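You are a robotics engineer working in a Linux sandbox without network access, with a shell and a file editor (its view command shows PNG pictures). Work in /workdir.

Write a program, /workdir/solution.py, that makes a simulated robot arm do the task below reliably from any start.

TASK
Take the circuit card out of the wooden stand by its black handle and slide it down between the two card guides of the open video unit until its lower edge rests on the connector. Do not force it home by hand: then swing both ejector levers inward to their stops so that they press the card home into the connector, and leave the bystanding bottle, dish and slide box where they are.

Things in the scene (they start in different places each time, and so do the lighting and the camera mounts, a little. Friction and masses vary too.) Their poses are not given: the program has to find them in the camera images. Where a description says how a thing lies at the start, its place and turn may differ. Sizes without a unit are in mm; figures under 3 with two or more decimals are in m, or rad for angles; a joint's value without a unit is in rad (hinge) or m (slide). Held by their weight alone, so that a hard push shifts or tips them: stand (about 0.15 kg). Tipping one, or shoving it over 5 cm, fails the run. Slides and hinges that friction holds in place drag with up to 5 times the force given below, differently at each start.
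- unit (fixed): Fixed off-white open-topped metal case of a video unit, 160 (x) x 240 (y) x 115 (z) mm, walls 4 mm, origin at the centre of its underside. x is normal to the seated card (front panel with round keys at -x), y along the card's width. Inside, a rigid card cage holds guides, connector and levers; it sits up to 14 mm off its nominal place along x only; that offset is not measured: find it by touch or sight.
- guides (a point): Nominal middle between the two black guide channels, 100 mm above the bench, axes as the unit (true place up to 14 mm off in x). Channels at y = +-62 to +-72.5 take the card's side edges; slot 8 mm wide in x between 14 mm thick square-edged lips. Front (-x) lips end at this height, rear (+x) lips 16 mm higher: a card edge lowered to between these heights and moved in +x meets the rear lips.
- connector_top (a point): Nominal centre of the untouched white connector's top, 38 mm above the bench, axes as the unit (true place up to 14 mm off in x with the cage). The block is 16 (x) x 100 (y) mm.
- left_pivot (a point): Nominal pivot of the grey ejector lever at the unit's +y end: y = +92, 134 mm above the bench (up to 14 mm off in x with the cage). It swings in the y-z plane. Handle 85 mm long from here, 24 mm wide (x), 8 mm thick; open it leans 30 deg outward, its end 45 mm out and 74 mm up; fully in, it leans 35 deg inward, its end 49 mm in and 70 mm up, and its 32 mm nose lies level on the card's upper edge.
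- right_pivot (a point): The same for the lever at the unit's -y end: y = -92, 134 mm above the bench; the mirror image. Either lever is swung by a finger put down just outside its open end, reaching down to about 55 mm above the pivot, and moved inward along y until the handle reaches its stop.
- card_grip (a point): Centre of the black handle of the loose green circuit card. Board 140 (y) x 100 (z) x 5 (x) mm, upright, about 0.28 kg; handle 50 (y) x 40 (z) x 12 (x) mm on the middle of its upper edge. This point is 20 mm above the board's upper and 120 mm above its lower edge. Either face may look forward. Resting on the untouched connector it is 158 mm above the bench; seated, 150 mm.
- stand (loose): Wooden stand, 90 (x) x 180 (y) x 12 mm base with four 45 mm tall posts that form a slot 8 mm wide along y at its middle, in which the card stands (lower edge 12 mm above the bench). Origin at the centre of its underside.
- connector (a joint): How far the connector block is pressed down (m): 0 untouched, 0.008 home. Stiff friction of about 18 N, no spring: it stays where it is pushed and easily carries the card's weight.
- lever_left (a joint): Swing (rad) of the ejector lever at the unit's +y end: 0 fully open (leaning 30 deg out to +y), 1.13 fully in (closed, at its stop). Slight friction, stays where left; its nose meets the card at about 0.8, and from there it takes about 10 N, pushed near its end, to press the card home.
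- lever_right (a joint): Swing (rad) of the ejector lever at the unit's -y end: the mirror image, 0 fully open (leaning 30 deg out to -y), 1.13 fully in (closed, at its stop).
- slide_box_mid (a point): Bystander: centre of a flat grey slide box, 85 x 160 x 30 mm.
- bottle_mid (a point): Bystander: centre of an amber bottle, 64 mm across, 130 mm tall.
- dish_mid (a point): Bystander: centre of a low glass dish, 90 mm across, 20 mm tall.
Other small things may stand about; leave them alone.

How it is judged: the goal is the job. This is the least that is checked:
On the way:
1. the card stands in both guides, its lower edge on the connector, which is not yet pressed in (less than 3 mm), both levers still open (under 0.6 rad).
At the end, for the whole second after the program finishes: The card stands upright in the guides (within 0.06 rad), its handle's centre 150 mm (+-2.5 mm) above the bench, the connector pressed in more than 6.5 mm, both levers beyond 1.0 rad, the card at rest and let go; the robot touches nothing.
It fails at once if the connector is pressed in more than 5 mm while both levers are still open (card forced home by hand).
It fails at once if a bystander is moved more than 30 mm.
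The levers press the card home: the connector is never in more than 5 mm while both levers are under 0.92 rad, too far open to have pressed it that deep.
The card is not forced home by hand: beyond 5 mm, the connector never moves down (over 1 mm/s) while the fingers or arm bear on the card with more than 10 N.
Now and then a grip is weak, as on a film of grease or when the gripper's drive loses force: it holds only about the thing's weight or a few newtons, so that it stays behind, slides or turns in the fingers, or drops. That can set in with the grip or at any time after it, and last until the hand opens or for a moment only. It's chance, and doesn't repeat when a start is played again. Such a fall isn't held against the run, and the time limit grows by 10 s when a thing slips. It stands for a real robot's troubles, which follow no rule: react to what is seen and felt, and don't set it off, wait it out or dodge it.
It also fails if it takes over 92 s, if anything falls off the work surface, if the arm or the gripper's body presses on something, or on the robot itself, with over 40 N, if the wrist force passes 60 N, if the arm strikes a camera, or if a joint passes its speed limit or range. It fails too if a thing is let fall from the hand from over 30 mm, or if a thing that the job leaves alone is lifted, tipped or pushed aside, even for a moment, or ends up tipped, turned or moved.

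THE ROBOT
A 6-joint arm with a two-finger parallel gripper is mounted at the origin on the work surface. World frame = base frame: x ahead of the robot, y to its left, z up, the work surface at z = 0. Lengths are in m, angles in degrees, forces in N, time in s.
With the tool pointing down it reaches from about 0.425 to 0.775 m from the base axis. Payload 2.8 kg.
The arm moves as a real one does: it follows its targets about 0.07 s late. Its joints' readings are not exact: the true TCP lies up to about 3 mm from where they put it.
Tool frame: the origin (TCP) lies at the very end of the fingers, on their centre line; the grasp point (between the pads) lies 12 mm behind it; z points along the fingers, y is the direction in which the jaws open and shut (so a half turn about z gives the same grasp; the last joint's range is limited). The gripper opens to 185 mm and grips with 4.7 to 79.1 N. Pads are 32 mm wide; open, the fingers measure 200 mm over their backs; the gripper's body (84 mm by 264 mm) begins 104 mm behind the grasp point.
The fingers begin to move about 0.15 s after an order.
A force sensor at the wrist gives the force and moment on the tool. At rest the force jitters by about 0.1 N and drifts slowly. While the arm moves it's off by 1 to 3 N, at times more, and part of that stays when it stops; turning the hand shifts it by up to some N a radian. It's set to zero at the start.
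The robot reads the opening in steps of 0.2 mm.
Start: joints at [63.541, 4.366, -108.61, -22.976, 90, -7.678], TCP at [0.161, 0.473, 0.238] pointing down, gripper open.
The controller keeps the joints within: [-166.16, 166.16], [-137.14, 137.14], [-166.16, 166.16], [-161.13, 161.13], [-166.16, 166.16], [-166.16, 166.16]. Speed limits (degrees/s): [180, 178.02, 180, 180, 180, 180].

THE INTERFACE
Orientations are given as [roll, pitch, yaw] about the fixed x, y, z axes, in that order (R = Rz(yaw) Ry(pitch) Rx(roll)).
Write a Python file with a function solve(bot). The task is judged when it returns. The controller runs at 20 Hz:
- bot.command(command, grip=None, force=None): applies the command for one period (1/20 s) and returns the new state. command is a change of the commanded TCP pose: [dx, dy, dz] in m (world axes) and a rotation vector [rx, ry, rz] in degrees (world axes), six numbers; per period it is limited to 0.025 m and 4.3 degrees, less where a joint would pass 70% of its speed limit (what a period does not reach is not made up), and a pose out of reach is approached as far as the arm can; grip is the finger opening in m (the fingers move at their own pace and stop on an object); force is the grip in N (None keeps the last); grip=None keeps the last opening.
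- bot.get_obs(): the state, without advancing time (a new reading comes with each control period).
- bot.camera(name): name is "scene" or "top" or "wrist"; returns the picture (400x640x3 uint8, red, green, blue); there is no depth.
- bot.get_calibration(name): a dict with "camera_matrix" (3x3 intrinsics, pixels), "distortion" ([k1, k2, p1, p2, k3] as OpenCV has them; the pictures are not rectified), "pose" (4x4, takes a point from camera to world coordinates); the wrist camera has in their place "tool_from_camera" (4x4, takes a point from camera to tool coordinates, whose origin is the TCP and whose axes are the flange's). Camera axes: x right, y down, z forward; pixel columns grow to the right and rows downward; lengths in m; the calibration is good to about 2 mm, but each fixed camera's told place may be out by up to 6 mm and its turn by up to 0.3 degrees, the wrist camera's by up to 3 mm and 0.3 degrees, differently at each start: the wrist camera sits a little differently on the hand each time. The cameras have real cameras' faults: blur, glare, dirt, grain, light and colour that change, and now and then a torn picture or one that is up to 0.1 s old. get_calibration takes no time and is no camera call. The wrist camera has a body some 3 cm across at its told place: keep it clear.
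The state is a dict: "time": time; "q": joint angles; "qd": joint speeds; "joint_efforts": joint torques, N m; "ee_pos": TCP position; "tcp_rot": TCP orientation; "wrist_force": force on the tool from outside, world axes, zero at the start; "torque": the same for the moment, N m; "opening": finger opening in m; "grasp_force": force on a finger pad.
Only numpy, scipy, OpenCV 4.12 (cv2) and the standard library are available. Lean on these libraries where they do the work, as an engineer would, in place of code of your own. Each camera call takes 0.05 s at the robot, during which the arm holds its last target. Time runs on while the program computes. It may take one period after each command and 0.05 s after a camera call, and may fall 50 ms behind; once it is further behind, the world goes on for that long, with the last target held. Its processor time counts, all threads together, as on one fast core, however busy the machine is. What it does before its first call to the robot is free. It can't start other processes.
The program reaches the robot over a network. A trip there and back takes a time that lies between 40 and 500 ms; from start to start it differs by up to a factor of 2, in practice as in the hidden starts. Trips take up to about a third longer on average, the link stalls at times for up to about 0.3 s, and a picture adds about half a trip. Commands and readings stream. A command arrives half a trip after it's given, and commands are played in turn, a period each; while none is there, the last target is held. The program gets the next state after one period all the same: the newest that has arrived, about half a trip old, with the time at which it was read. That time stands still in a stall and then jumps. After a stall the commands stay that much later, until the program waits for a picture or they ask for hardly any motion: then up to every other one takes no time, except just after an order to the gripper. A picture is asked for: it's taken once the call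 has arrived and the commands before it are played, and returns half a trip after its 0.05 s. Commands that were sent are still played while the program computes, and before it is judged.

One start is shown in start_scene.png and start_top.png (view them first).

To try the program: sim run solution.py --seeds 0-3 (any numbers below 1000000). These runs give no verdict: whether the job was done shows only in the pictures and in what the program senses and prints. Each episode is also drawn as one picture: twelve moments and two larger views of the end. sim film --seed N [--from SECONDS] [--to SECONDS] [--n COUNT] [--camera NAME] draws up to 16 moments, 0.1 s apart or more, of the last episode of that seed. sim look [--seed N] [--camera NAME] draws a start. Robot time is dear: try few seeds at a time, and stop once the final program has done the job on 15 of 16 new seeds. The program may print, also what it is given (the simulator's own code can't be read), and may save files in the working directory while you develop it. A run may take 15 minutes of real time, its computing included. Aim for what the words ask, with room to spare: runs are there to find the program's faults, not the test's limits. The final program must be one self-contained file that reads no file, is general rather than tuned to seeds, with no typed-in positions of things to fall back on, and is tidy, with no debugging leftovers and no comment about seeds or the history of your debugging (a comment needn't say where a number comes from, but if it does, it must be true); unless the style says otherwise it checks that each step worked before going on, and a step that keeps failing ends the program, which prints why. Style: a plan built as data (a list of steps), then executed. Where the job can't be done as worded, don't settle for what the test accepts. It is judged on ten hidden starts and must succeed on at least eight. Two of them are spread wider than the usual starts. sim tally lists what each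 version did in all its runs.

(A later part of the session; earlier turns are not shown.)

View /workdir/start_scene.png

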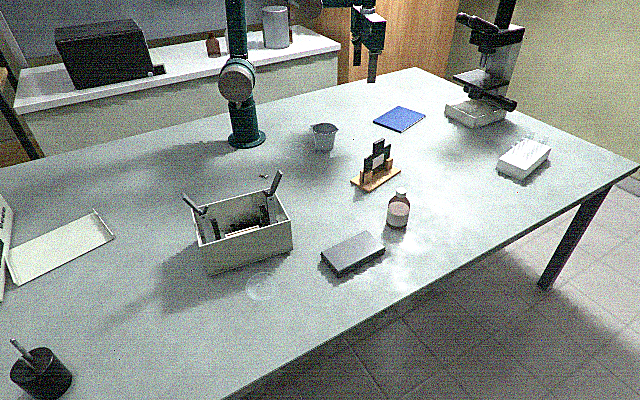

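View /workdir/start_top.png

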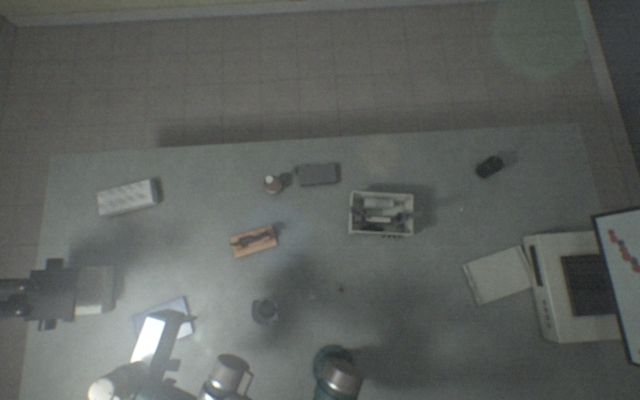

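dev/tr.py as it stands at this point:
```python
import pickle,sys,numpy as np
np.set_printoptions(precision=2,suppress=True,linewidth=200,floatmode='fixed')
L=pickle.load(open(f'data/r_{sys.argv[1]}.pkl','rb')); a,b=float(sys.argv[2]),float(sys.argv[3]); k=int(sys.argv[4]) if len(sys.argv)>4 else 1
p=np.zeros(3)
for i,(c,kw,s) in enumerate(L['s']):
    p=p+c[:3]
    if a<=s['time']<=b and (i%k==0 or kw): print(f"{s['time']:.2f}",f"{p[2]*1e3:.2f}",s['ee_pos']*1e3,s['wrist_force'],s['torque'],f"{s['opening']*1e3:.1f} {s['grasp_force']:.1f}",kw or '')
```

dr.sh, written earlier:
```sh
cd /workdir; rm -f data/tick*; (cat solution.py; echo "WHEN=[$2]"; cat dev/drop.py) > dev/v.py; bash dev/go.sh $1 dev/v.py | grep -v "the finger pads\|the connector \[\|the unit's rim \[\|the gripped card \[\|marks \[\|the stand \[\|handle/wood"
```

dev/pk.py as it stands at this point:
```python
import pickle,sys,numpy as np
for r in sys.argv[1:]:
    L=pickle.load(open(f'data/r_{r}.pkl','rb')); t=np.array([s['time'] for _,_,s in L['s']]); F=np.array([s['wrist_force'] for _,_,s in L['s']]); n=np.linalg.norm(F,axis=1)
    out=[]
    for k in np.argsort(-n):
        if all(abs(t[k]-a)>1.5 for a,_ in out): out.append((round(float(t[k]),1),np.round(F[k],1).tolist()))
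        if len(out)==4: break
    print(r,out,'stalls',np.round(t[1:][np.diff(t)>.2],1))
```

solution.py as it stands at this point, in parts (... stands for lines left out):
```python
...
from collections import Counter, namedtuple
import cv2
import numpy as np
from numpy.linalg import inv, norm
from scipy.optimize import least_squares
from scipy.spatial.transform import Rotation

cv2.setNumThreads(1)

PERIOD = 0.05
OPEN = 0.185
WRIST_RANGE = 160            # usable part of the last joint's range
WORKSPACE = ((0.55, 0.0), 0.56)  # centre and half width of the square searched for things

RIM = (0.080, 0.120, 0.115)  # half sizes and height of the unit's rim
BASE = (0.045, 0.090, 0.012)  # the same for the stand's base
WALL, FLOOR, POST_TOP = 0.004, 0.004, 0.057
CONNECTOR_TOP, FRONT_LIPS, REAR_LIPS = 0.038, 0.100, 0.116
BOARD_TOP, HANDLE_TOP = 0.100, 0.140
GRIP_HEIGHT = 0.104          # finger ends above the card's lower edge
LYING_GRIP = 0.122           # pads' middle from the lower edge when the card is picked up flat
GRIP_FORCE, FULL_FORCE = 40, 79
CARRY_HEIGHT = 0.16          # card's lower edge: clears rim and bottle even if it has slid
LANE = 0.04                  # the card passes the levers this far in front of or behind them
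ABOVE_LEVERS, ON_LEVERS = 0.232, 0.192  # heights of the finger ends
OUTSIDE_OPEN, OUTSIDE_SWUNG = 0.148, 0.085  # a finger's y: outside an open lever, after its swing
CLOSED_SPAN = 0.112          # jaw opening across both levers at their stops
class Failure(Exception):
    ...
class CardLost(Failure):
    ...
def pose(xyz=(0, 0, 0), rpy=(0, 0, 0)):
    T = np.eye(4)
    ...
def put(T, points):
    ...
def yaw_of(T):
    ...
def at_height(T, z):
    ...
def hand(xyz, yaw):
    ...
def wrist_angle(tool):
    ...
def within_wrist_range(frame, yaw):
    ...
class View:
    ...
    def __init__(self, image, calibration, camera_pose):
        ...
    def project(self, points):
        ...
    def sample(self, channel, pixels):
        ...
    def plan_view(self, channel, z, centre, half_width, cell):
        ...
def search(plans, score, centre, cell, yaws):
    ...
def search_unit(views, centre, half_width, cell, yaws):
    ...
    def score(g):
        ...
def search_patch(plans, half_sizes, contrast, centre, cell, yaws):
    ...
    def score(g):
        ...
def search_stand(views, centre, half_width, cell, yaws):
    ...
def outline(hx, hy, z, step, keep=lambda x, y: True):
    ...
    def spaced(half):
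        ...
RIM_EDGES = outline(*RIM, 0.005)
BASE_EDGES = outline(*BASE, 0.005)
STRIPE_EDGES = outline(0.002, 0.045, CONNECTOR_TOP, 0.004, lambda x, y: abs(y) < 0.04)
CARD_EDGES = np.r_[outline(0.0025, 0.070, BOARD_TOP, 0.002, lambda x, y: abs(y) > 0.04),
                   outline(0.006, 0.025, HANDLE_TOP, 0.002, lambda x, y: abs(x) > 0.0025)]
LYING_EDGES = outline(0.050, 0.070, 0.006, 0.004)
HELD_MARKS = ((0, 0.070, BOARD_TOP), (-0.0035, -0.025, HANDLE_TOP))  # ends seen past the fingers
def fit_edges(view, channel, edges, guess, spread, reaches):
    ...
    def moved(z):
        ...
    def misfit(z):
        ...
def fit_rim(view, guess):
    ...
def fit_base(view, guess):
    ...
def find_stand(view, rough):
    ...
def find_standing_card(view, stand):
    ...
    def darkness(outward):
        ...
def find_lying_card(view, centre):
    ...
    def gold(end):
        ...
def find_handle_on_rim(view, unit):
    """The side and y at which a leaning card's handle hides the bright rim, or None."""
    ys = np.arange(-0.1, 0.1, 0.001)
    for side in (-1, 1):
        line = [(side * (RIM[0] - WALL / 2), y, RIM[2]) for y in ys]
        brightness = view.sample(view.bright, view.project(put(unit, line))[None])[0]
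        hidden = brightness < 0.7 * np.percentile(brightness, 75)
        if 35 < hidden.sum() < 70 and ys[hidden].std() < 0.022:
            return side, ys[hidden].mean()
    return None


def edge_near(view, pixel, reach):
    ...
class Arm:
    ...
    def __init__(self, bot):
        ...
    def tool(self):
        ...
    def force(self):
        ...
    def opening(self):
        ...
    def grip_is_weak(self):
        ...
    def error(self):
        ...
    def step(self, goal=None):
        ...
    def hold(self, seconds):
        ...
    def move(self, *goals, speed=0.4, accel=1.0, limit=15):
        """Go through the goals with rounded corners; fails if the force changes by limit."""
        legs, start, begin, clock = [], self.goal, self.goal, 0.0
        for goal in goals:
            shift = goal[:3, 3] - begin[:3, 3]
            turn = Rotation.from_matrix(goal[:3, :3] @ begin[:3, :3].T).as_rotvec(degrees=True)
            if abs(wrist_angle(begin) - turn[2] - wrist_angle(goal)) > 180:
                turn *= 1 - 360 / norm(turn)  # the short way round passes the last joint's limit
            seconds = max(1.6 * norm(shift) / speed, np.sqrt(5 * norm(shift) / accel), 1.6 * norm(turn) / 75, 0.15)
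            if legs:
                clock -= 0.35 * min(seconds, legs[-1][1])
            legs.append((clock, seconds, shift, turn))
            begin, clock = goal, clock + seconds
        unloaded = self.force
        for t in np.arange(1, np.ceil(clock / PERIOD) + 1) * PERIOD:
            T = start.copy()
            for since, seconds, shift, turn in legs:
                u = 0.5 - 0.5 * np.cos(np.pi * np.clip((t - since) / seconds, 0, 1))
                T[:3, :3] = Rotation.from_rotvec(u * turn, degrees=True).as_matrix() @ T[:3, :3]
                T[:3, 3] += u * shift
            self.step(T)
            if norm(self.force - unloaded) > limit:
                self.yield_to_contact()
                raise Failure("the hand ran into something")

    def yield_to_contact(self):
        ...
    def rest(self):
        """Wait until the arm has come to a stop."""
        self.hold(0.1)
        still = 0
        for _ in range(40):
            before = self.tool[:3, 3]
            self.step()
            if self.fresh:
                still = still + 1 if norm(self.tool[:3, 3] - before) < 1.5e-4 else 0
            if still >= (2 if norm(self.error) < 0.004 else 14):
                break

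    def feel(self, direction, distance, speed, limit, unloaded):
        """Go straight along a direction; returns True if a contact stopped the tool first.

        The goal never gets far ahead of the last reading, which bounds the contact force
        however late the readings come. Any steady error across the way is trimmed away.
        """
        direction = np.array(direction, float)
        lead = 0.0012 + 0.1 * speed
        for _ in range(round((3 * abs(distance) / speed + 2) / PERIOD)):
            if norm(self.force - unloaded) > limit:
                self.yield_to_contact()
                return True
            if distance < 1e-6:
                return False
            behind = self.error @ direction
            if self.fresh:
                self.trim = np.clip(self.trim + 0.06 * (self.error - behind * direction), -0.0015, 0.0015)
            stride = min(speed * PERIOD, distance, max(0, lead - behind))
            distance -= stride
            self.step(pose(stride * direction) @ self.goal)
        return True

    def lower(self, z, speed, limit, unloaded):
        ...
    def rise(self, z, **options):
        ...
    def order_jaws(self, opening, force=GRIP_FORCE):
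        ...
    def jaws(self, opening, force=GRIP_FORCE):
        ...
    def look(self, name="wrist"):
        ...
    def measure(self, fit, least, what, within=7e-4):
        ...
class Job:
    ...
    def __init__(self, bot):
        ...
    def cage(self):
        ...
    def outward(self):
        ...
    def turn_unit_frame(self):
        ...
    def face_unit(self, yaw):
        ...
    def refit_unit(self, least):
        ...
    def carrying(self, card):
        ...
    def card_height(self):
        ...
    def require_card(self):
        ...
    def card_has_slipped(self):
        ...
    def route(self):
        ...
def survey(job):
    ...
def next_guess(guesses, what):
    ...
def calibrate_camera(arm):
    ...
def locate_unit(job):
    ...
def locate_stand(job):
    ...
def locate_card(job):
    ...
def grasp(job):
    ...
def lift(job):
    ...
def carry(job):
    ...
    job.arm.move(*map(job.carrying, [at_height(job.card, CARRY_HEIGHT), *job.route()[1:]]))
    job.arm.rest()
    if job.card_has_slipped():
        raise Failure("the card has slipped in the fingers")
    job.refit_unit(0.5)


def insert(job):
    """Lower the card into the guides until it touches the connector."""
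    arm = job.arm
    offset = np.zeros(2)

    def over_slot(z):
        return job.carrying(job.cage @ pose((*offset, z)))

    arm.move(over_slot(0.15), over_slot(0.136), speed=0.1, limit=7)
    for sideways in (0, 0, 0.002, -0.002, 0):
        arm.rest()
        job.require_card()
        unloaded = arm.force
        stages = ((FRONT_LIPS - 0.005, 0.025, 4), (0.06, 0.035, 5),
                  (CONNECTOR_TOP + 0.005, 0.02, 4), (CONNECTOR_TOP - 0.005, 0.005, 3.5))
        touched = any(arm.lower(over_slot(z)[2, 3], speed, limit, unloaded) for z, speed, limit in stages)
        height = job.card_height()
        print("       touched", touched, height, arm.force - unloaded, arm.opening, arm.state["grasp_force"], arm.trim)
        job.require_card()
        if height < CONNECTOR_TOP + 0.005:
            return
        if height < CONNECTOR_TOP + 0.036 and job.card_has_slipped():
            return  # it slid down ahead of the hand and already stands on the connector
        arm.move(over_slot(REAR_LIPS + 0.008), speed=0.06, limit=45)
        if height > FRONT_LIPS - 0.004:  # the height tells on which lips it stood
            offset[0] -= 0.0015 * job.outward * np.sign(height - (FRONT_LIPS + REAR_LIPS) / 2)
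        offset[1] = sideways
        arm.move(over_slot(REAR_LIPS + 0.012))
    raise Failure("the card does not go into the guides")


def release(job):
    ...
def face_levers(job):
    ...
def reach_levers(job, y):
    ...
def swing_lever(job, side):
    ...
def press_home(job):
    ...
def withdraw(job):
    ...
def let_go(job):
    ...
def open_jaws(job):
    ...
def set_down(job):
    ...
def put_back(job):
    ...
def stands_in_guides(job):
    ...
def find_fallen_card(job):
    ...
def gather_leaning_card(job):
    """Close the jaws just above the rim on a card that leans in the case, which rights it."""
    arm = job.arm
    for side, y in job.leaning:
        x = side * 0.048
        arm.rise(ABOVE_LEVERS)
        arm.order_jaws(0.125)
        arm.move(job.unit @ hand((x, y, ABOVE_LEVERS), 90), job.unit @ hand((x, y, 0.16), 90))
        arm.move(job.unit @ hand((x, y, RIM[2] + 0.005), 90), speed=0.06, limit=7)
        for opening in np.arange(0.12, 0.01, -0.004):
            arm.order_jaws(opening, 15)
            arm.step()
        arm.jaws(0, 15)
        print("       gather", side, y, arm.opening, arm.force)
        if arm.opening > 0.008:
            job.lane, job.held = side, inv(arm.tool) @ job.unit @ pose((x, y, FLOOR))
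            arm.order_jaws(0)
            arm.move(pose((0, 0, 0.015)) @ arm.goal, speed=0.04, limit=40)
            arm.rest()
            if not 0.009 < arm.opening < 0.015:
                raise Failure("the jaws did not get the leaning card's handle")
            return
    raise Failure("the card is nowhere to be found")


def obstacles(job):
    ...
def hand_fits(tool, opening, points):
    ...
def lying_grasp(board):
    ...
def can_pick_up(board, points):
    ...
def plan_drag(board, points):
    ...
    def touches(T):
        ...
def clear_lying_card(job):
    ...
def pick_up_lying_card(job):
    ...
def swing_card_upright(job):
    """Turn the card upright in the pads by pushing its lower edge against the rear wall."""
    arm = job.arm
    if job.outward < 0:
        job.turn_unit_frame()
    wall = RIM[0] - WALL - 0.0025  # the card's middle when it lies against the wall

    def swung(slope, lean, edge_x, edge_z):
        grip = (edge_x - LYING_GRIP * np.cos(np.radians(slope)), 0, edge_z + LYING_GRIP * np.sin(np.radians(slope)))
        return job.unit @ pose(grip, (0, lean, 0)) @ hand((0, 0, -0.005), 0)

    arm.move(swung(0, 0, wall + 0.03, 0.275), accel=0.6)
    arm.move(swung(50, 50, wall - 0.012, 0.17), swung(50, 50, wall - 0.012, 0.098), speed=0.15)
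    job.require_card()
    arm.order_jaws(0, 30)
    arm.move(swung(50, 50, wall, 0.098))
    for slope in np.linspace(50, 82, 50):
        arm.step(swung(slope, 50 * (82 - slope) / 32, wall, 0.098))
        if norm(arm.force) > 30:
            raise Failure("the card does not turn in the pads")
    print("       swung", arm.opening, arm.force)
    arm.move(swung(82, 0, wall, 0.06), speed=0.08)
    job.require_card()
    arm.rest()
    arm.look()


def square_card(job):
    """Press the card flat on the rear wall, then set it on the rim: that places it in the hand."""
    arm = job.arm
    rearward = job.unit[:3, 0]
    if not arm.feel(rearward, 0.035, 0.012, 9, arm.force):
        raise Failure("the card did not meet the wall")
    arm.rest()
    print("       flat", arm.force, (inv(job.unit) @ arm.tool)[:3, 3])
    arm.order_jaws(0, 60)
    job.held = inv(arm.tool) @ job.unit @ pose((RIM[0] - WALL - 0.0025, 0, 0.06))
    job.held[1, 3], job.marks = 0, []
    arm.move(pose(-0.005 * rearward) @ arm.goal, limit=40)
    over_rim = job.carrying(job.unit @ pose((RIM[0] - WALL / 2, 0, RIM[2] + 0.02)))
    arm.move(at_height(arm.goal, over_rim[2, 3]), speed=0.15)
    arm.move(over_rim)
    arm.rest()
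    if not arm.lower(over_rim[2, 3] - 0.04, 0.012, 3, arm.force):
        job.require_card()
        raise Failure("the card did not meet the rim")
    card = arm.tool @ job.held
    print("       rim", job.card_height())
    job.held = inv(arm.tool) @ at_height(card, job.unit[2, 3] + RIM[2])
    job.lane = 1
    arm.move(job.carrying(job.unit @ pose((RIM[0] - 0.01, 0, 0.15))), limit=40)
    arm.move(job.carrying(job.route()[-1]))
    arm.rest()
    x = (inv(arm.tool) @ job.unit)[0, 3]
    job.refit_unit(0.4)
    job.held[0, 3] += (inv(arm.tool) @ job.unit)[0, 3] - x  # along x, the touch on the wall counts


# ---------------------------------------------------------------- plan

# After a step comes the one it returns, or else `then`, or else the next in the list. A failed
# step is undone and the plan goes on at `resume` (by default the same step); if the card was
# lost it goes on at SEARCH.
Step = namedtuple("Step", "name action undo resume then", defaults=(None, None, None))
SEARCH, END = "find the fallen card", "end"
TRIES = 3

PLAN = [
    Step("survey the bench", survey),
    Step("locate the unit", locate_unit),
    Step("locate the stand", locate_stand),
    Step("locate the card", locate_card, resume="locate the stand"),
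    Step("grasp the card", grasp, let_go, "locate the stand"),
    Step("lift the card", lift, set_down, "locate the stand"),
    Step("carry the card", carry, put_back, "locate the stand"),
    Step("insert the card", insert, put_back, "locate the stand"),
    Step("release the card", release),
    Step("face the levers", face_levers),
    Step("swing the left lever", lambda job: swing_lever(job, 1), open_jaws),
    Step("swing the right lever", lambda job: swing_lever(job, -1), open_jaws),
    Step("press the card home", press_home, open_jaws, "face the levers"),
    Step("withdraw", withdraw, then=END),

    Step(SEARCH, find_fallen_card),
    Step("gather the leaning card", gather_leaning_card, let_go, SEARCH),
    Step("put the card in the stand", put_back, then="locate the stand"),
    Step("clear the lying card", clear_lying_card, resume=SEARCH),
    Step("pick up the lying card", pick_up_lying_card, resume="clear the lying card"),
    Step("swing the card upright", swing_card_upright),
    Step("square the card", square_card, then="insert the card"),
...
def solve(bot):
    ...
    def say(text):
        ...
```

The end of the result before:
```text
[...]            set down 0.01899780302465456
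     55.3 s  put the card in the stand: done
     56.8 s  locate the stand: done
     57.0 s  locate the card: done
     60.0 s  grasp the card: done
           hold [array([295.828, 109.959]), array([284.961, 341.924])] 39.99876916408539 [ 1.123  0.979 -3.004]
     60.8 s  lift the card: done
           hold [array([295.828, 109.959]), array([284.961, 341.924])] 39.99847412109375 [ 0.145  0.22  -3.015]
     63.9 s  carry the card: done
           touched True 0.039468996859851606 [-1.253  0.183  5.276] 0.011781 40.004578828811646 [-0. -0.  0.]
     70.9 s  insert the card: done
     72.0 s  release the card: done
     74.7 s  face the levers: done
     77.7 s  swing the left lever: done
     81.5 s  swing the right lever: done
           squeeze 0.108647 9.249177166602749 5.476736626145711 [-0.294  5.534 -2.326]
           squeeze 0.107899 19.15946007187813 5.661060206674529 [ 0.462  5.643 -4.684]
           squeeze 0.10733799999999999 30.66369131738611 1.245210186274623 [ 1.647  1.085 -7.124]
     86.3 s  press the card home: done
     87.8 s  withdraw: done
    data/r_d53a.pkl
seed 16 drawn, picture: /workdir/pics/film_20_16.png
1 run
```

```bash
cd /workdir; sim film --seed 13 --from 24 --to 41 --n 16; python3 dev/tr.py f69e 19.2 41 6; python3 - <<'E'
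import pickle,cv2,numpy as np
a=pickle.load(open('data/r_f69e.pkl','rb'))['im']; b=pickle.load(open('data/r_d53a.pkl','rb'))['im']
k=[i for i,x in enumerate(b) if 15<x[2]['time']<17][0]; k2=[i for i,x in enumerate(b) if 46<x[2]['time']<54][0]
cv2.imwrite('data/m.png',np.vstack([np.hstack([a[-2][1],a[-1][1]]),np.hstack([b[k][1],b[k2][1]])])[...,::-1])
E
```

View /workdir/data/m.png

```text
picture: /workdir/pics/part_0_13.png
19.24 42.27 [ 521.29 -135.44  280.58] [ 0.31 -0.06 -0.17] [-0.01  0.00  0.01] 184.6 0.0 {'grip': np.float64(0.06), 'force': 40}
19.49 41.60 [ 521.27 -135.44  281.19] [0.34 0.03 0.28] [-0.02  0.01  0.01] 174.3 0.0 
19.79 39.58 [ 519.73 -131.27  280.70] [0.42 0.21 0.48] [-0.02  0.01  0.01] 119.1 0.0 
20.09 36.44 [ 517.61 -120.94  278.01] [-0.08 -0.20  0.22] [-0.02 -0.01 -0.00] 64.5 0.0 
20.39 32.44 [ 514.71 -106.80  274.33] [ 0.48 -0.17 -0.39] [-0.01  0.01  0.00] 60.0 0.0 
20.69 27.98 [511.34 -90.18 270.02] [ 0.61  0.80 -0.28] [-0.01 -0.01 -0.02] 60.0 0.0 
20.99 23.45 [507.78 -72.60 265.47] [ 1.61  1.16 -0.19] [-0.01 -0.01 -0.03] 60.0 0.0 
21.29 19.27 [504.34 -55.71 261.07] [ 2.43  1.52 -0.58] [-0.02 -0.01 -0.04] 60.0 0.0 
21.59 15.83 [501.35 -41.12 257.28] [ 1.78  0.78 -0.58] [-0.02 -0.01 -0.04] 60.0 0.0 
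21.89 13.45 [499.09 -30.19 254.42] [2.36 0.54 0.19] [-0.02  0.00 -0.06] 60.0 0.0 
22.19 12.35 [497.77 -23.87 252.76] [ 2.61  0.32 -0.15] [-0.02 -0.00 -0.07] 60.0 0.0 
22.34 12.29 [497.42 -22.46 251.99] [2.12 0.55 0.06] [-0.02  0.01 -0.07] 60.0 0.0 {'grip': np.float64(0.06), 'force': 40}
22.49 9.47 [497.13 -21.73 251.22] [2.08 0.52 0.24] [-0.02  0.03 -0.07] 60.0 0.0 
22.79 -11.34 [497.27 -21.29 239.74] [2.16 0.85 0.20] [-0.01  0.01 -0.08] 60.0 0.0 
23.07 -44.67 [496.94 -21.20 211.64] [ 2.41  1.28 -0.58] [-0.03 -0.00 -0.06] 60.0 0.0 
23.39 -78.28 [499.16 -21.59 191.03] [2.83 0.70 2.05] [-0.04 -0.07 -0.07] 60.0 0.0 
23.69 -113.04 [497.86 -21.38 155.70] [ 2.22  0.35 -0.20] [-0.02 -0.01 -0.06] 60.0 0.0 
23.99 -145.08 [497.67 -21.35 120.96] [ 2.41  0.41 -0.41] [-0.03  0.01 -0.06] 60.0 0.0 
24.29 -179.86 [498.09 -21.41  88.91] [2.16 1.37 0.05] [-0.03  0.01 -0.06] 60.0 0.0 
24.59 -207.74 [497.80 -21.38  54.07] [ 1.61  0.40 -0.75] [-0.04 -0.01 -0.06] 60.0 0.0 
24.89 -219.61 [497.46 -21.30  27.94] [ 2.15  0.55 -0.01] [-0.03 -0.01 -0.06] 60.0 0.0 
25.19 -219.71 [496.94 -21.33  18.76] [2.13 0.33 0.10] [-0.02  0.01 -0.06] 60.0 0.0 
25.49 -221.28 [497.57 -21.44  18.49] [2.45 0.28 0.22] [-0.02 -0.01 -0.06] 60.0 0.0 
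25.79 -223.48 [496.76 -21.30  15.94] [2.20 0.57 0.03] [-0.02  0.00 -0.06] 60.0 0.0 
26.09 -226.15 [496.53 -21.25  13.41] [ 2.04  0.66 -0.21] [-0.02  0.01 -0.06] 60.0 0.0 
26.39 -228.76 [496.59 -21.28  11.07] [2.00 0.63 0.21] [-0.03 -0.00 -0.07] 60.0 0.0 
26.69 -231.11 [496.73 -21.30   8.66] [2.16 0.57 0.04] [-0.04  0.01 -0.07] 60.0 0.0 
26.99 -233.57 [496.74 -21.65   6.06] [2.14 0.48 0.09] [-0.03  0.00 -0.07] 60.0 0.0 
27.29 -236.18 [496.63 -22.13   3.45] [ 2.39  0.46 -0.21] [-0.04 -0.00 -0.07] 60.0 0.0 
27.59 -238.76 [496.61 -22.12   0.96] [2.09 0.45 0.09] [-0.02  0.00 -0.07] 60.0 0.0 
27.89 -236.06 [496.56 -22.19   0.65] [3.90 0.83 2.30] [ 0.05 -0.47 -0.08] 60.0 1.1 {'grip': 0, 'force': 60}
28.19 -236.06 [495.28 -22.06   1.03] [ 2.17 -0.45 -1.38] [-0.12 -0.06 -0.05] 49.7 60.0 
28.49 -235.32 [495.45 -22.08   1.69] [ 1.81  0.41 -1.39] [ 0.01  0.03 -0.07] 49.7 41.3 
28.79 -201.40 [494.89 -21.97  12.78] [ 2.14  0.46 -4.00] [ 0.11  0.04 -0.06] 49.7 60.0 
29.09 -129.23 [494.95 -21.98  69.20] [ 2.06 -0.18 -2.59] [ 0.08  0.04 -0.08] 49.7 60.0 
29.39 -46.56 [495.55 -22.10 151.80] [ 2.49  0.25 -2.56] [ 0.07  0.06 -0.06] 49.7 60.0 
29.69 14.85 [496.16 -22.21 228.26] [ 2.19  0.15 -1.14] [ 0.07  0.04 -0.06] 49.7 60.0 
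29.99 32.29 [496.70 -22.30 269.31] [ 1.93  0.82 -0.54] [ 0.08  0.04 -0.05] 49.7 60.0 
30.29 32.42 [494.38 -33.88 273.04] [ 2.41  1.52 -2.26] [ 0.16  0.01 -0.05] 49.7 60.0 
30.59 32.70 [474.93 -86.92 273.26] [ 2.93  1.08 -2.42] [ 0.13  0.04 -0.06] 49.7 60.0 
30.89 33.02 [ 446.92 -164.44  273.95] [ 1.36  0.84 -3.23] [ 0.02  0.09 -0.05] 49.7 60.0 
31.19 33.26 [ 418.27 -234.61  273.05] [ 1.35 -0.10 -2.69] [-0.05  0.12 -0.03] 49.7 60.0 
31.49 33.33 [ 404.12 -273.73  273.18] [ 0.88  0.19 -2.53] [-0.09  0.13 -0.04] 49.7 60.0 
31.79 31.54 [ 401.65 -275.98  271.06] [ 0.58  1.11 -2.74] [-0.02  0.12 -0.02] 49.7 60.0 
32.09 27.50 [ 401.27 -276.02  269.03] [ 1.49  0.98 -2.10] [-0.11 -0.49 -0.03] 49.7 60.0 
32.39 21.05 [ 401.49 -276.06  264.58] [ 3.29  0.72 -2.84] [-0.22 -1.16 -0.04] 49.7 60.0 
32.69 -15.10 [ 404.02 -277.95  242.61] [ 1.92  1.65 -2.37] [-0.20 -1.29 -0.05] 49.7 60.0 
32.99 -47.13 [ 401.06 -276.09  202.89] [ 2.04  0.39 -3.10] [-0.27 -1.43 -0.03] 49.7 60.0 
33.14 -48.43 [ 400.78 -276.04  190.81] [ 2.94  0.79 -2.82] [-0.34 -1.53  0.02] 49.7 60.0 {'grip': 0, 'force': 30}
33.29 -48.43 [ 402.72 -276.26  190.18] [ 0.97  1.24 -2.49] [-0.24 -1.29 -0.04] 49.7 30.0 
33.59 -45.22 [ 416.68 -278.91  189.80] [ 3.23  0.29 -3.33] [-0.30 -1.51  0.01] 49.7 30.0 
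33.89 -40.75 [ 422.54 -277.18  195.51] [-0.63  1.06 -3.13] [-0.13 -0.36 -0.00] 49.7 30.0 
34.19 -36.70 [ 429.79 -278.21  199.59] [-0.46  1.11 -3.23] [-0.08 -0.22 -0.03] 49.7 30.0 
34.49 -33.11 [ 437.48 -279.37  203.36] [-0.95  1.18 -2.54] [-0.04 -0.10 -0.01] 49.7 30.0 
34.79 -29.99 [ 445.46 -280.57  206.75] [-1.44  1.55 -1.78] [ 0.07  0.19 -0.04] 49.7 30.0 
35.09 -27.33 [ 453.69 -281.89  209.66] [-0.78  1.42 -1.85] [ 0.06  0.36 -0.03] 49.7 30.0 
35.39 -25.17 [ 462.11 -283.22  212.03] [-1.00  1.44 -1.71] [ 0.07  0.51 -0.03] 49.7 30.0 
35.69 -23.50 [ 470.69 -284.55  213.84] [-1.56  1.07 -1.67] [ 0.09  0.68 -0.04] 49.7 30.0 
35.99 -26.40 [ 478.28 -285.63  214.59] [-1.73  0.89 -1.98] [ 0.04  0.89 -0.01] 49.7 30.0 
36.29 -47.28 [ 479.60 -287.46  205.02] [-1.26  1.48 -1.03] [0.06 0.72 0.04] 49.7 30.0 
36.59 -60.84 [ 478.57 -287.19  180.94] [ 0.75  1.15 -2.75] [0.03 0.19 0.00] 49.7 30.0 
36.89 -60.86 [ 478.65 -287.32  177.15] [ 0.76  1.32 -2.09] [0.05 0.23 0.00] 49.7 30.0 
37.36 -60.92 [ 479.03 -287.64  176.37] [ 0.34  1.29 -2.39] [0.11 0.34 0.02] 49.7 30.0 
37.66 -60.95 [ 481.81 -289.37  177.57] [-1.50  1.25 -1.60] [0.07 0.91 0.07] 49.7 30.0 
37.96 -61.22 [ 485.90 -288.38  177.40] [-1.37  1.32 -1.78] [-0.03  0.93 -0.06] 49.7 30.0 
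38.26 -61.38 [ 489.67 -288.46  177.16] [-1.20  1.46 -1.59] [ 0.12  0.94 -0.03] 49.7 30.0 
38.56 -61.46 [ 493.19 -289.16  177.02] [-1.12  1.49 -1.60] [ 0.17  0.90 -0.04] 49.7 30.0 
38.86 -61.52 [ 496.72 -289.88  176.99] [-1.12  1.44 -1.72] [ 0.17  0.86 -0.02] 49.7 30.0 
39.16 -61.56 [ 500.27 -290.52  176.94] [-1.49  1.38 -1.83] [ 0.15  0.85 -0.01] 49.7 30.0 
39.37 -61.59 [ 502.74 -290.93  176.93] [-1.52  1.71 -1.97] [ 0.14  0.90 -0.02] 49.7 30.0 
39.76 -61.60 [ 505.06 -291.32  176.88] [-1.53  1.59 -2.07] [ 0.17  0.87 -0.05] 49.7 30.0 
40.06 -61.61 [ 507.66 -291.71  176.91] [-1.22  1.55 -1.85] [ 0.17  0.88 -0.06] 49.7 30.0 
40.36 -61.62 [ 510.02 -292.11  176.65] [-3.05  1.91 -1.15] [ 0.26  1.35 -0.06] 49.7 30.0 
40.66 -61.54 [ 512.41 -292.45  176.61] [-3.14  1.48 -2.71] [ 0.17  1.39 -0.07] 49.6 30.0 
40.96 -61.47 [ 515.37 -292.94  176.85] [-3.01  1.91 -2.77] [ 0.19  1.39 -0.01] 49.6 30.0
```

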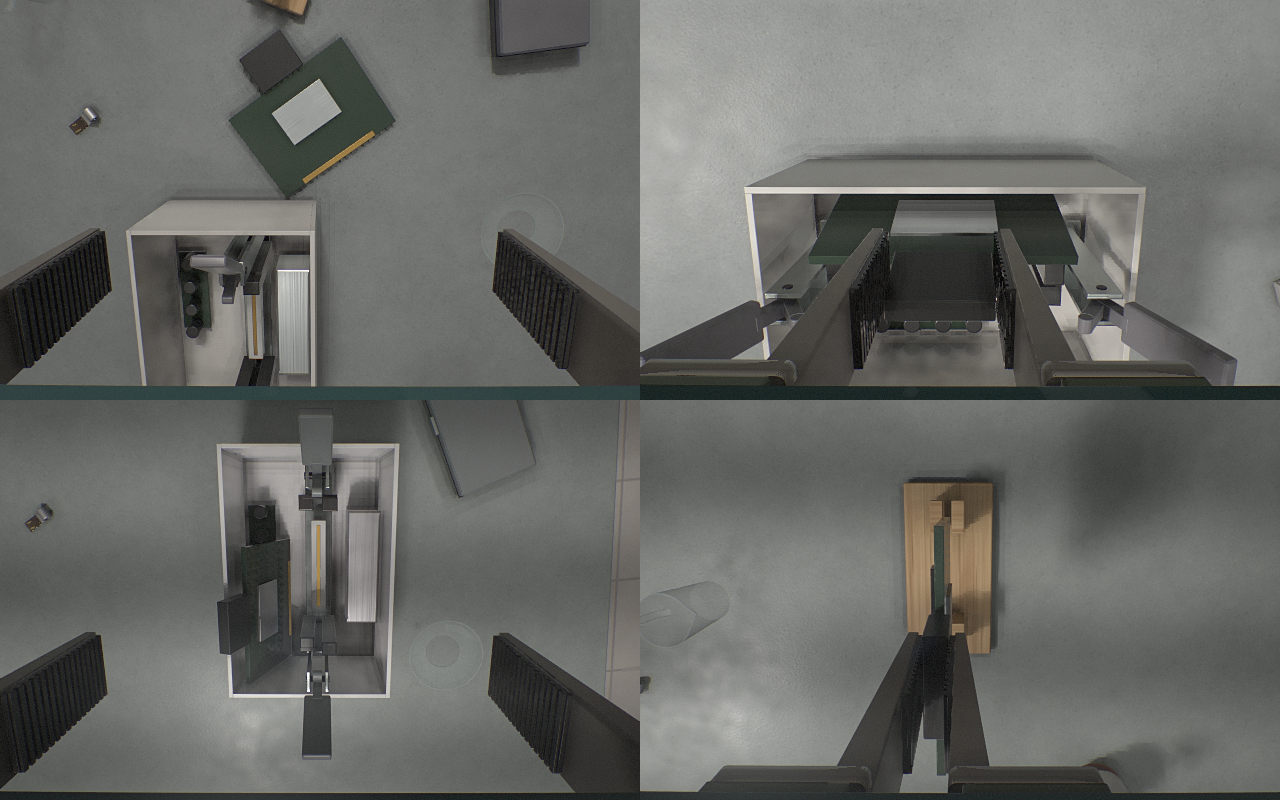

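```bash
cd /workdir; cat > dev/t8.py <<'E'
import sys,pickle,time,glob; sys.path.insert(0,'.')
from solution import *
np.set_printoptions(precision=1,suppress=True,linewidth=250)
for r,t0 in (('d53a',15),('0c27',20),('3039',18),('3944',20)):
    L=pickle.load(open(f'data/r_{r}.pkl','rb')); n,im,s,_=[x for x in L['im'] if x[0]=='wrist' and x[2]['time']>t0 and x[2]['ee_pos'][2]>.32][0 if r=='d53a' else -1]
    tool=pose(s['ee_pos'],s['tcp_rot']); v=View(im,L['cal']['wrist'],tool@np.array(L['cal']['wrist']['tool_from_camera']))
    g=pose((*tool[:2,3],0),(0,0,yaw_of(tool)-90)); u,sh=fit_rim(v,g); print(r,sh,(inv(g)@u)[:3,3]*1e3,find_handle_on_rim(v,u),find_handle_on_rim(v,g))
    for side in(-1,1): print(v.sample(v.bright,v.project(put(u,[(side*.078,y,.115) for y in np.arange(-.11,.11,.005)]))[None])[0])
E
python3 dev/t8.py; python3 dev/tr.py f69e 40.9 47 8
```

```text
d53a 0.85 [-0.4 -0.6  1.1] None None
[1.9 1.9 2.  1.9 1.9 1.9 1.8 1.1 0.6 0.6 0.6 0.6 0.6 0.5 0.5 0.5 0.5 0.5 0.6 0.7 0.8 1.  1.4 1.4 1.4 1.4 1.5 1.5 1.5 1.6 1.6 1.6 1.6 1.7 1.7 1.7 1.7 1.7 1.7 1.7 1.6 1.6 1.6 1.6]
[1.8 1.9 1.9 1.9 1.9 1.8 1.8 1.8 1.8 1.8 1.7 1.7 1.7 1.6 1.6 1.5 1.5 1.5 1.4 1.5 1.4 1.4 1.4 1.4 1.5 1.5 1.5 1.5 1.5 1.5 1.6 1.6 1.6 1.7 1.7 1.7 1.7 1.7 1.7 1.7 1.6 1.6 1.6 1.6]
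0c27 0.85625 [-0.9  0.2  1.1] (-1, np.float64(-0.005999999999999919)) (-1, np.float64(-0.007499999999999922))
[1.7 1.6 1.6 1.5 1.5 1.5 1.5 1.4 1.5 1.4 1.4 1.5 1.5 1.5 1.4 0.5 0.5 0.5 0.5 0.5 0.5 0.5 0.5 0.5 0.5 0.5 0.9 1.  1.2 1.6 1.7 1.7 1.6 1.6 1.5 1.5 1.4 1.4 1.3 1.3 1.3 1.3 1.3 1.3]
[1.6 1.5 1.5 1.5 1.5 1.4 1.4 1.4 1.4 1.5 1.5 1.5 1.5 1.5 1.5 1.6 1.6 1.6 1.7 1.7 1.7 1.8 1.8 1.8 1.8 1.8 1.8 1.8 1.7 1.7 1.7 1.6 1.6 1.6 1.5 1.5 1.4 1.4 1.4 1.3 1.3 1.3 1.3 1.3]
3039 0.875 [-2.7  0.4  2.3] (1, np.float64(0.009000000000000095)) None
[1.7 1.7 1.7 1.7 1.7 1.7 1.7 1.7 1.7 1.7 1.7 1.7 1.7 1.7 1.7 1.7 1.8 1.8 1.8 1.8 1.8 1.8 1.8 1.8 1.8 1.8 1.8 1.8 1.8 1.8 1.8 1.8 1.8 1.8 1.8 1.7 1.7 1.7 1.7 1.7 1.7 1.7 1.6 1.6]
[1.9 1.9 1.9 1.9 1.9 1.9 1.9 1.9 1.9 1.8 1.8 1.8 1.8 1.7 1.7 1.7 1.7 1.7 1.6 1.  1.  1.  1.  0.9 0.9 0.9 0.9 0.8 0.8 0.6 1.6 1.7 1.7 1.7 1.8 1.8 1.8 1.8 1.8 1.8 1.8 1.8 1.8 1.8]
3944 0.93125 [0.7 0.4 0.5] None None
[1.5 1.5 1.5 1.6 1.6 1.6 1.6 1.6 1.6 1.6 1.6 1.6 1.6 1.6 1.6 1.6 1.6 1.6 1.5 1.5 1.5 1.5 1.5 1.5 1.5 1.5 1.6 1.6 1.6 1.6 1.6 1.6 1.6 1.5 1.5 1.5 1.5 1.5 1.4 1.4 1.4 1.4 1.3 1.3]
[1.7 1.7 1.7 1.7 1.7 1.7 1.7 1.7 1.7 1.7 1.7 1.7 1.7 1.7 1.7 1.7 1.7 1.6 1.6 1.6 1.6 1.6 1.7 1.6 1.6 1.6 1.6 1.6 1.6 1.6 1.6 1.6 1.6 1.6 1.6 1.6 1.6 1.6 1.6 1.6 1.6 1.5 1.5 1.6]
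40.96 -61.47 [ 515.37 -292.94  176.85] [-3.01  1.91 -2.77] [ 0.19  1.39 -0.01] 49.6 30.0 
41.36 -61.53 [ 519.73 -293.66  177.03] [-3.77  1.78 -2.68] [ 0.22  1.41 -0.01] 49.6 30.0 
41.76 -61.60 [ 523.92 -294.30  176.95] [-3.36  1.50 -2.75] [ 0.14  1.36 -0.01] 49.6 30.0 
42.16 -61.64 [ 528.29 -294.93  176.91] [-3.35  1.91 -2.39] [ 0.20  1.34 -0.06] 49.6 30.0 
42.56 -61.66 [ 532.58 -295.57  176.89] [-3.00  1.47 -2.06] [ 0.19  1.30 -0.05] 49.6 30.0 
42.96 -61.68 [ 536.92 -296.25  176.87] [-3.12  1.69 -1.47] [ 0.16  1.29 -0.01] 49.6 30.0 
43.36 -61.69 [ 541.29 -296.93  176.88] [-2.94  1.31 -1.98] [ 0.15  1.17 -0.03] 49.4 30.0 
43.76 -61.70 [ 545.66 -297.58  176.86] [-2.29  1.61 -1.61] [ 0.15  1.07 -0.07] 49.4 30.0 
44.16 -61.70 [ 549.96 -298.31  176.85] [-2.23  1.22 -1.18] [ 0.14  1.00 -0.04] 49.4 30.0 
44.56 -61.69 [ 554.13 -298.94  176.83] [-2.07  1.10 -1.25] [ 0.11  0.98 -0.00] 49.4 30.0 
44.96 -61.69 [ 558.49 -299.58  176.85] [-1.90  1.57 -1.27] [ 0.11  0.90 -0.07] 49.4 30.0 
45.36 -61.68 [ 562.70 -300.21  176.83] [-1.45  1.39 -1.07] [ 0.10  0.87 -0.05] 49.2 30.0 
45.76 -61.67 [ 566.97 -300.87  176.84] [-1.25  1.20 -1.18] [ 0.09  0.79 -0.05] 49.2 30.0 
46.16 -61.67 [ 571.22 -301.52  176.84] [-0.93  1.37 -1.00] [ 0.10  0.77 -0.02] 49.2 30.0 
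46.56 -61.67 [ 575.50 -302.16  176.85] [-1.06  1.42 -0.84] [ 0.10  0.75 -0.05] 49.2 30.0 
46.96 -61.66 [ 579.74 -302.83  176.84] [-1.01  1.18 -0.79] [ 0.08  0.73 -0.04] 49.2 30.0
```

```bash
cd /workdir; python3 - <<'E'
s=open('solution.py').read()
def rep(a,b):
    global s
    assert s.count(a)==1,a
    s=s.replace(a,b)
def between(a,b,new):
    global s
    i=s.index(a); j=s.index(b,i) if b else len(s); s=s[:i]+new+s[j:]
rep("if 35 < hidden.sum() < 70 and ys[hidden].std() < 0.022:","if 35 < hidden.sum() < 100 and ys[hidden].std() < 0.03:")
rep("ys = np.arange(-0.1, 0.1, 0.001)","ys = np.arange(-0.11, 0.11, 0.001)")
rep('''            seconds = max(1.6 * norm(shift) / speed, np.sqrt(5 * norm(shift) / accel), 1.6 * norm(turn) / 75, 0.15)
''','''            seconds = max(1.6 * norm(shift) / speed, np.sqrt(5 * norm(shift) / accel),
                          1.6 * norm(turn / TURN_RATES), 0.15)
''')
rep("WORKSPACE =","TURN_RATES = (45, 45, 75)    # degrees/s at most, about x, y and z\nWORKSPACE =")
rep('''            if still >= (2 if norm(self.error) < 0.004 else 14):
                break
''','''            if still >= 2 and norm(self.error) < 0.005:
                return
            if still >= 16:
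                self.goal = self.sent = self.tool
                raise Failure("the arm stopped short of its goal")
''')
rep('''        however late the readings come. Any steady error across the way is trimmed away.
''','''        however late the readings come. Across the way, the tool gives way to a steady push,
        and any steady error is trimmed away.
''')
rep('''            if norm(self.force - unloaded) > limit:
                self.yield_to_contact()
                return True
''','''            load = self.force - unloaded
            across = load - (load @ direction) * direction
            if -load @ direction > limit or norm(across) > 12:
                self.yield_to_contact()
                return True
''')
rep('''            behind = self.error @ direction
            if self.fresh:
''','''            behind = self.error @ direction
            if self.fresh and norm(across) > 2:
                self.goal = pose(4e-5 * across * (1 - 2 / norm(across))) @ self.goal
            elif self.fresh:
''')
rep('''        x = side * 0.048
        arm.rise(ABOVE_LEVERS)
        arm.order_jaws(0.125)
        arm.move(job.unit @ hand((x, y, ABOVE_LEVERS), 90), job.unit @ hand((x, y, 0.16), 90))
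''','''        x, y = side * 0.048, np.clip(y, -0.046, 0.046)
        above = job.unit @ hand((x, y, 0.155), 90)
        arm.rise(above[2, 3])
        arm.order_jaws(0.125)
        arm.move(at_height(above, arm.goal[2, 3]), above)
        arm.jaws(0.125)
''')
between("    arm.move(swung(50, 50, wall, 0.098))","# ---------------------------------------------------------------- plan",'''    arm.move(swung(50, 50, wall, 0.098))
    for u in np.linspace(0, 1, 50):
        arm.step(swung(50 + 32 * u, 50 * (1 - u), wall, 0.098))
        if norm(arm.force) > 30:
            raise Failure("the card does not turn in the pads")
    arm.move(swung(82, 0, wall - 0.004, 0.04), speed=0.1)
    arm.rest()
    job.require_card()
    # Once the card lies flat on the wall it turns about the rim, which takes far more force.
    unloaded, rearward = arm.force, job.unit[:3, 0]
    arm.feel(rearward, 0.011, 0.015, 10, unloaded)
    turning = (unloaded - arm.force) @ rearward
    if not arm.feel(rearward, 0.04, 0.012, max(1.6 * turning, turning + 1.2), unloaded):
        raise Failure("the card did not come to lie on the wall")
    print("       flat", turning, arm.force - unloaded, (inv(job.unit) @ arm.tool)[:3, 3])
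    job.held = inv(arm.tool) @ job.unit @ pose((wall, 0, 0.035))
    job.held[1, 3], job.marks, job.lane = 0, [], 1
    arm.order_jaws(0, 60)
    arm.move(pose(-0.012 * rearward) @ arm.goal)
    arm.move(job.carrying(job.route()[-1]))
    arm.rest()
    job.refit_unit(0.4)
    job.require_card()


def feel_for_slot(job):
    """Place the card's lower edge in the hand by touching the front lips, then the rear lips."""
    arm = job.arm
    x = -0.011  # the middle of the front lips
    arm.order_jaws(0, 60)
    arm.move(*[job.carrying(job.cage @ pose((x, 0, z))) for z in (0.15, FRONT_LIPS + 0.018)], speed=0.1, limit=7)
    arm.rest()
    unloaded = arm.force
    if not arm.feel((0, 0, -1), 0.04, 0.015, 3, unloaded):
        job.require_card()
        raise Failure("the card did not meet the front lips")
    print("       lips", job.card_height())
    job.held = inv(arm.tool) @ at_height(arm.tool @ job.held, job.unit[2, 3] + FRONT_LIPS)
    arm.move(pose((0, 0, 0.008)) @ arm.goal, limit=40)
    arm.rest()
    if not arm.feel(job.cage[:3, 0], 0.022, 0.008, 1.5, arm.force):
        job.require_card()
        raise Failure("the card did not meet the rear lips")
    edge = (inv(job.cage) @ arm.tool @ job.held)[:3, 3]
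    print("       rear", edge)
    job.held = job.held @ pose((0.0015 - edge[0], 0, 0))
    arm.move(job.carrying(job.cage @ pose((0, 0, REAR_LIPS + 0.008))))
    arm.order_jaws(0, 20)  # light enough for the guides to turn the card the last bit


''')
rep('''    Step("square the card", square_card, then="insert the card"),''','''    Step("feel for the slot", feel_for_slot, then="insert the card"),''')
rep('''    arm.move(over_slot(0.15), over_slot(0.136), speed=0.1, limit=7)
    for sideways''','''    for sideways''')
rep('''def insert(job):''','''def line_up(job):
    """Bring the card in between the levers, above the slot."""
    job.arm.move(*[job.carrying(job.cage @ pose((0, 0, z))) for z in (0.15, 0.136)], speed=0.1, limit=7)


def insert(job):''')
rep('''    Step("insert the card",''','''    Step("line up with the guides", line_up, put_back, "locate the stand"),
    Step("insert the card",''')
open('solution.py','w').write(s)
E
bash dev/dr.sh 12-14 24,19,29
```

```text
seed 12: ran (64.1 s, 0.33 s of it while the program computed)
  peaks (forces smoothed over 0.04 s; joint_speed as a share of its limit): {'wrist_N': 27.09, 'joint_speed': 0.71}
  printed:
      0.2 s  survey the bench: done
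      5.2 s  locate the unit: done
      7.5 s  locate the stand: done
      7.8 s  locate the card: done
     11.2 s  grasp the card: done
           hold [array([295.667, 110.222]), array([284.731, 343.964])] 39.999058842659 [-0.21   0.115 -2.262]
     12.1 s  lift the card: done
    drop at 19
     14.6 s  carry the card: the card fell out of the fingers
           lying 0.24166666666666667 [ 0.493 -0.219] -11.353942004919151
           lying 0.24166666666666667 [ 0.497 -0.199] -11.567974398765719
           lying 1.0 [0.49  0.033] 163.1049685381191
     18.2 s  find the fallen card: done
           the lying card [490.    33.5    0.   163.13] 0.99
           the lying card [490.01  33.46   0.   163.15] 0.97
           drag [0.023 0.019 0.   ]
           the lying card [511.59  49.85   0.   162.77] 0.91
           the lying card [511.73  49.87   0.   162.71] 0.92
           drag [0.03 0.   0.  ]
           the lying card [540.42  50.57   0.   162.69] 0.92
           the lying card [540.43  50.55   0.   162.61] 0.92
     37.1 s  clear the lying card: done
           picked 0.052546999999999996 0.0007302768023798589 [-2.325 -3.749  6.268]
     47.9 s  pick up the lying card: done
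     53.6 s  swing the card upright: the hand ran into something
     54.0 s  swing the card upright: the hand ran into something
     62.7 s  swing the card upright: the arm stopped short of its goal
     62.7 s  Giving up: 'swing the card upright' failed 3 times.
    data/r_87b9.pkl
seed 13: ran (29.77 s, 0.67 s of it while the program computed)
  peaks (forces smoothed over 0.04 s; joint_speed as a share of its limit): {'wrist_N': 4.25, 'joint_speed': 0.44}
  printed:
      0.2 s  survey the bench: done
      5.2 s  locate the unit: done
      7.5 s  locate the stand: done
      7.7 s  locate the card: done
     11.1 s  grasp the card: done
           hold [array([300.248, 111.846]), array([289.868, 344.991])] 39.99953627586365 [ 0.171 -0.017 -2.181]
     12.0 s  lift the card: done
    drop at 24
     14.5 s  carry the card: the card fell out of the fingers
           lying 0.225 [ 0.402 -0.283] -8.350494257424783
           lying 0.25833333333333336 [ 0.402 -0.282] -8.314067919826137
           lying 0.9833333333333333 [ 0.465 -0.051] -10.144541935942016
     17.5 s  find the fallen card: done
           the lying card [464.85 -50.93   0.   -10.05] 0.98
           the lying card [464.79 -50.92   0.   -10.12] 0.99
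     19.0 s  clear the lying card: the hand cannot get at the fallen card
           lying 0.225 [ 0.402 -0.282] -8.386002227147591
           lying 0.23333333333333334 [ 0.402 -0.282] -7.936513785233517
           lying 0.9916666666666667 [ 0.465 -0.051] -10.034499490724386
     22.3 s  find the fallen card: done
           the lying card [464.81 -50.9    0.   -10.08] 0.96
           the lying card [464.58 -50.81   0.   -10.06] 0.98
     23.8 s  clear the lying card: the hand cannot get at the fallen card
           lying 0.225 [ 0.402 -0.281] -8.022460870628949
           lying 0.225 [ 0.401 -0.287] -8.533092495164828
           lying 0.9833333333333333 [ 0.465 -0.051] -10.138790297875575
     26.9 s  find the fallen card: done
           the lying card [464.86 -50.73   0.   -10.03] 0.98
           the lying card [464.8  -50.94   0.   -10.02] 0.98
     28.4 s  clear the lying card: the hand cannot get at the fallen card
     28.4 s  Giving up: 'clear the lying card' failed 3 times.
    data/r_9f43.pkl
seed 14: stopped at 92.01 s: out of time (92.01 s, 1.2 s of it while the program computed)
  peaks (forces smoothed over 0.04 s; joint_speed as a share of its limit): {'wrist_N': 4.13, 'joint_speed': 0.49}
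  printed:
      0.2 s  survey the bench: done
      5.0 s  locate the unit: done
      7.5 s  locate the stand: done
      7.8 s  locate the card: done
     11.1 s  grasp the card: done
           hold [array([297.809, 110.086]), array([287.041, 342.006])] 39.999840259552 [ 0.194 -0.012 -2.274]
     11.8 s  lift the card: done
    drop at 29
     14.8 s  carry the card: the card fell out of the fingers
           lying 0.3 [ 0.491 -0.165] 122.08861647170467
           lying 0.25833333333333336 [ 0.359 -0.254] -167.10833949080114
           lying 0.18333333333333332 [ 0.511 -0.127] 50.27901317453285
           lying 0.16666666666666666 [ 0.513 -0.128] 48.99318166172699
           lying 0.375 [ 0.48  -0.137] 139.87360619010667
           lying 0.38333333333333336 [ 0.482 -0.136] -38.9053069783045
     19.5 s  find the fallen card: done
           gather 1 0.0 0.000935 [ 0.104  0.084 -0.147]
           gather -1 0.0 0.000935 [ 0.394 -0.003 -0.197]
           gather 1 0.035 0.000935 [ 0.164  0.25  -0.036]
           gather -1 0.035 0.000935 [ 0.11 -0.03 -0.03]
           gather 1 -0.035 0.000935 [ 0.434  0.042 -0.052]
           gather -1 -0.035 0.000935 [0.189 0.127 0.08 ]
     45.3 s  gather the leaning card: the card is nowhere to be found
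           lying 0.2833333333333333 [ 0.359 -0.253] -167.16099520706115
           lying 0.26666666666666666 [ 0.487 -0.158] -58.297912166474326
           lying 0.20833333333333334 [ 0.514 -0.126] 48.27432746620112
           lying 0.23333333333333334 [ 0.51  -0.128] 55.05071204722797
           lying 0.2 [ 0.486 -0.132] -38.90418085600929
           lying 0.2916666666666667 [ 0.482 -0.141] -35.551040033549214
     51.1 s  find the fallen card: done
           gather 1 0.0 0.000935 [0.171 0.004 0.018]
           gather -1 0.0 0.000935 [ 0.006 -0.194 -0.144]
           gather 1 0.035 0.000935 [ 0.243 -0.108  0.205]
           gather -1 0.035 0.000935 [ 0.255 -0.222 -0.065]
           gather 1 -0.035 0.000935 [ 0.104 -0.177 -0.031]
           gather -1 -0.035 0.000935 [ 0.182 -0.065  0.151]
     77.0 s  gather the leaning card: the card is nowhere to be found
           lying 0.275 [ 0.361 -0.253] -169.55456212695879
           lying 0.275 [ 0.36  -0.253] -167.51338952077342
           lying 0.24166666666666667 [ 0.512 -0.129] 52.388916025193865
           lying 0.18333333333333332 [ 0.512 -0.128] 51.57810884709283
           lying 0.21666666666666667 [ 0.483 -0.138] -36.970492401960016
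           lying 0.24166666666666667 [ 0.483 -0.139] -36.66777464482556
     82.8 s  find the fallen card: done
           gather 1 0.0 0.000935 [ 0.072 -0.354 -0.133]
    data/r_dd9c.pkl
seed 12 drawn, picture: /workdir/pics/film_23_12.png
seed 13 drawn, picture: /workdir/pics/film_23_13.png
seed 14 drawn, picture: /workdir/pics/film_23_14.png
3 run
```

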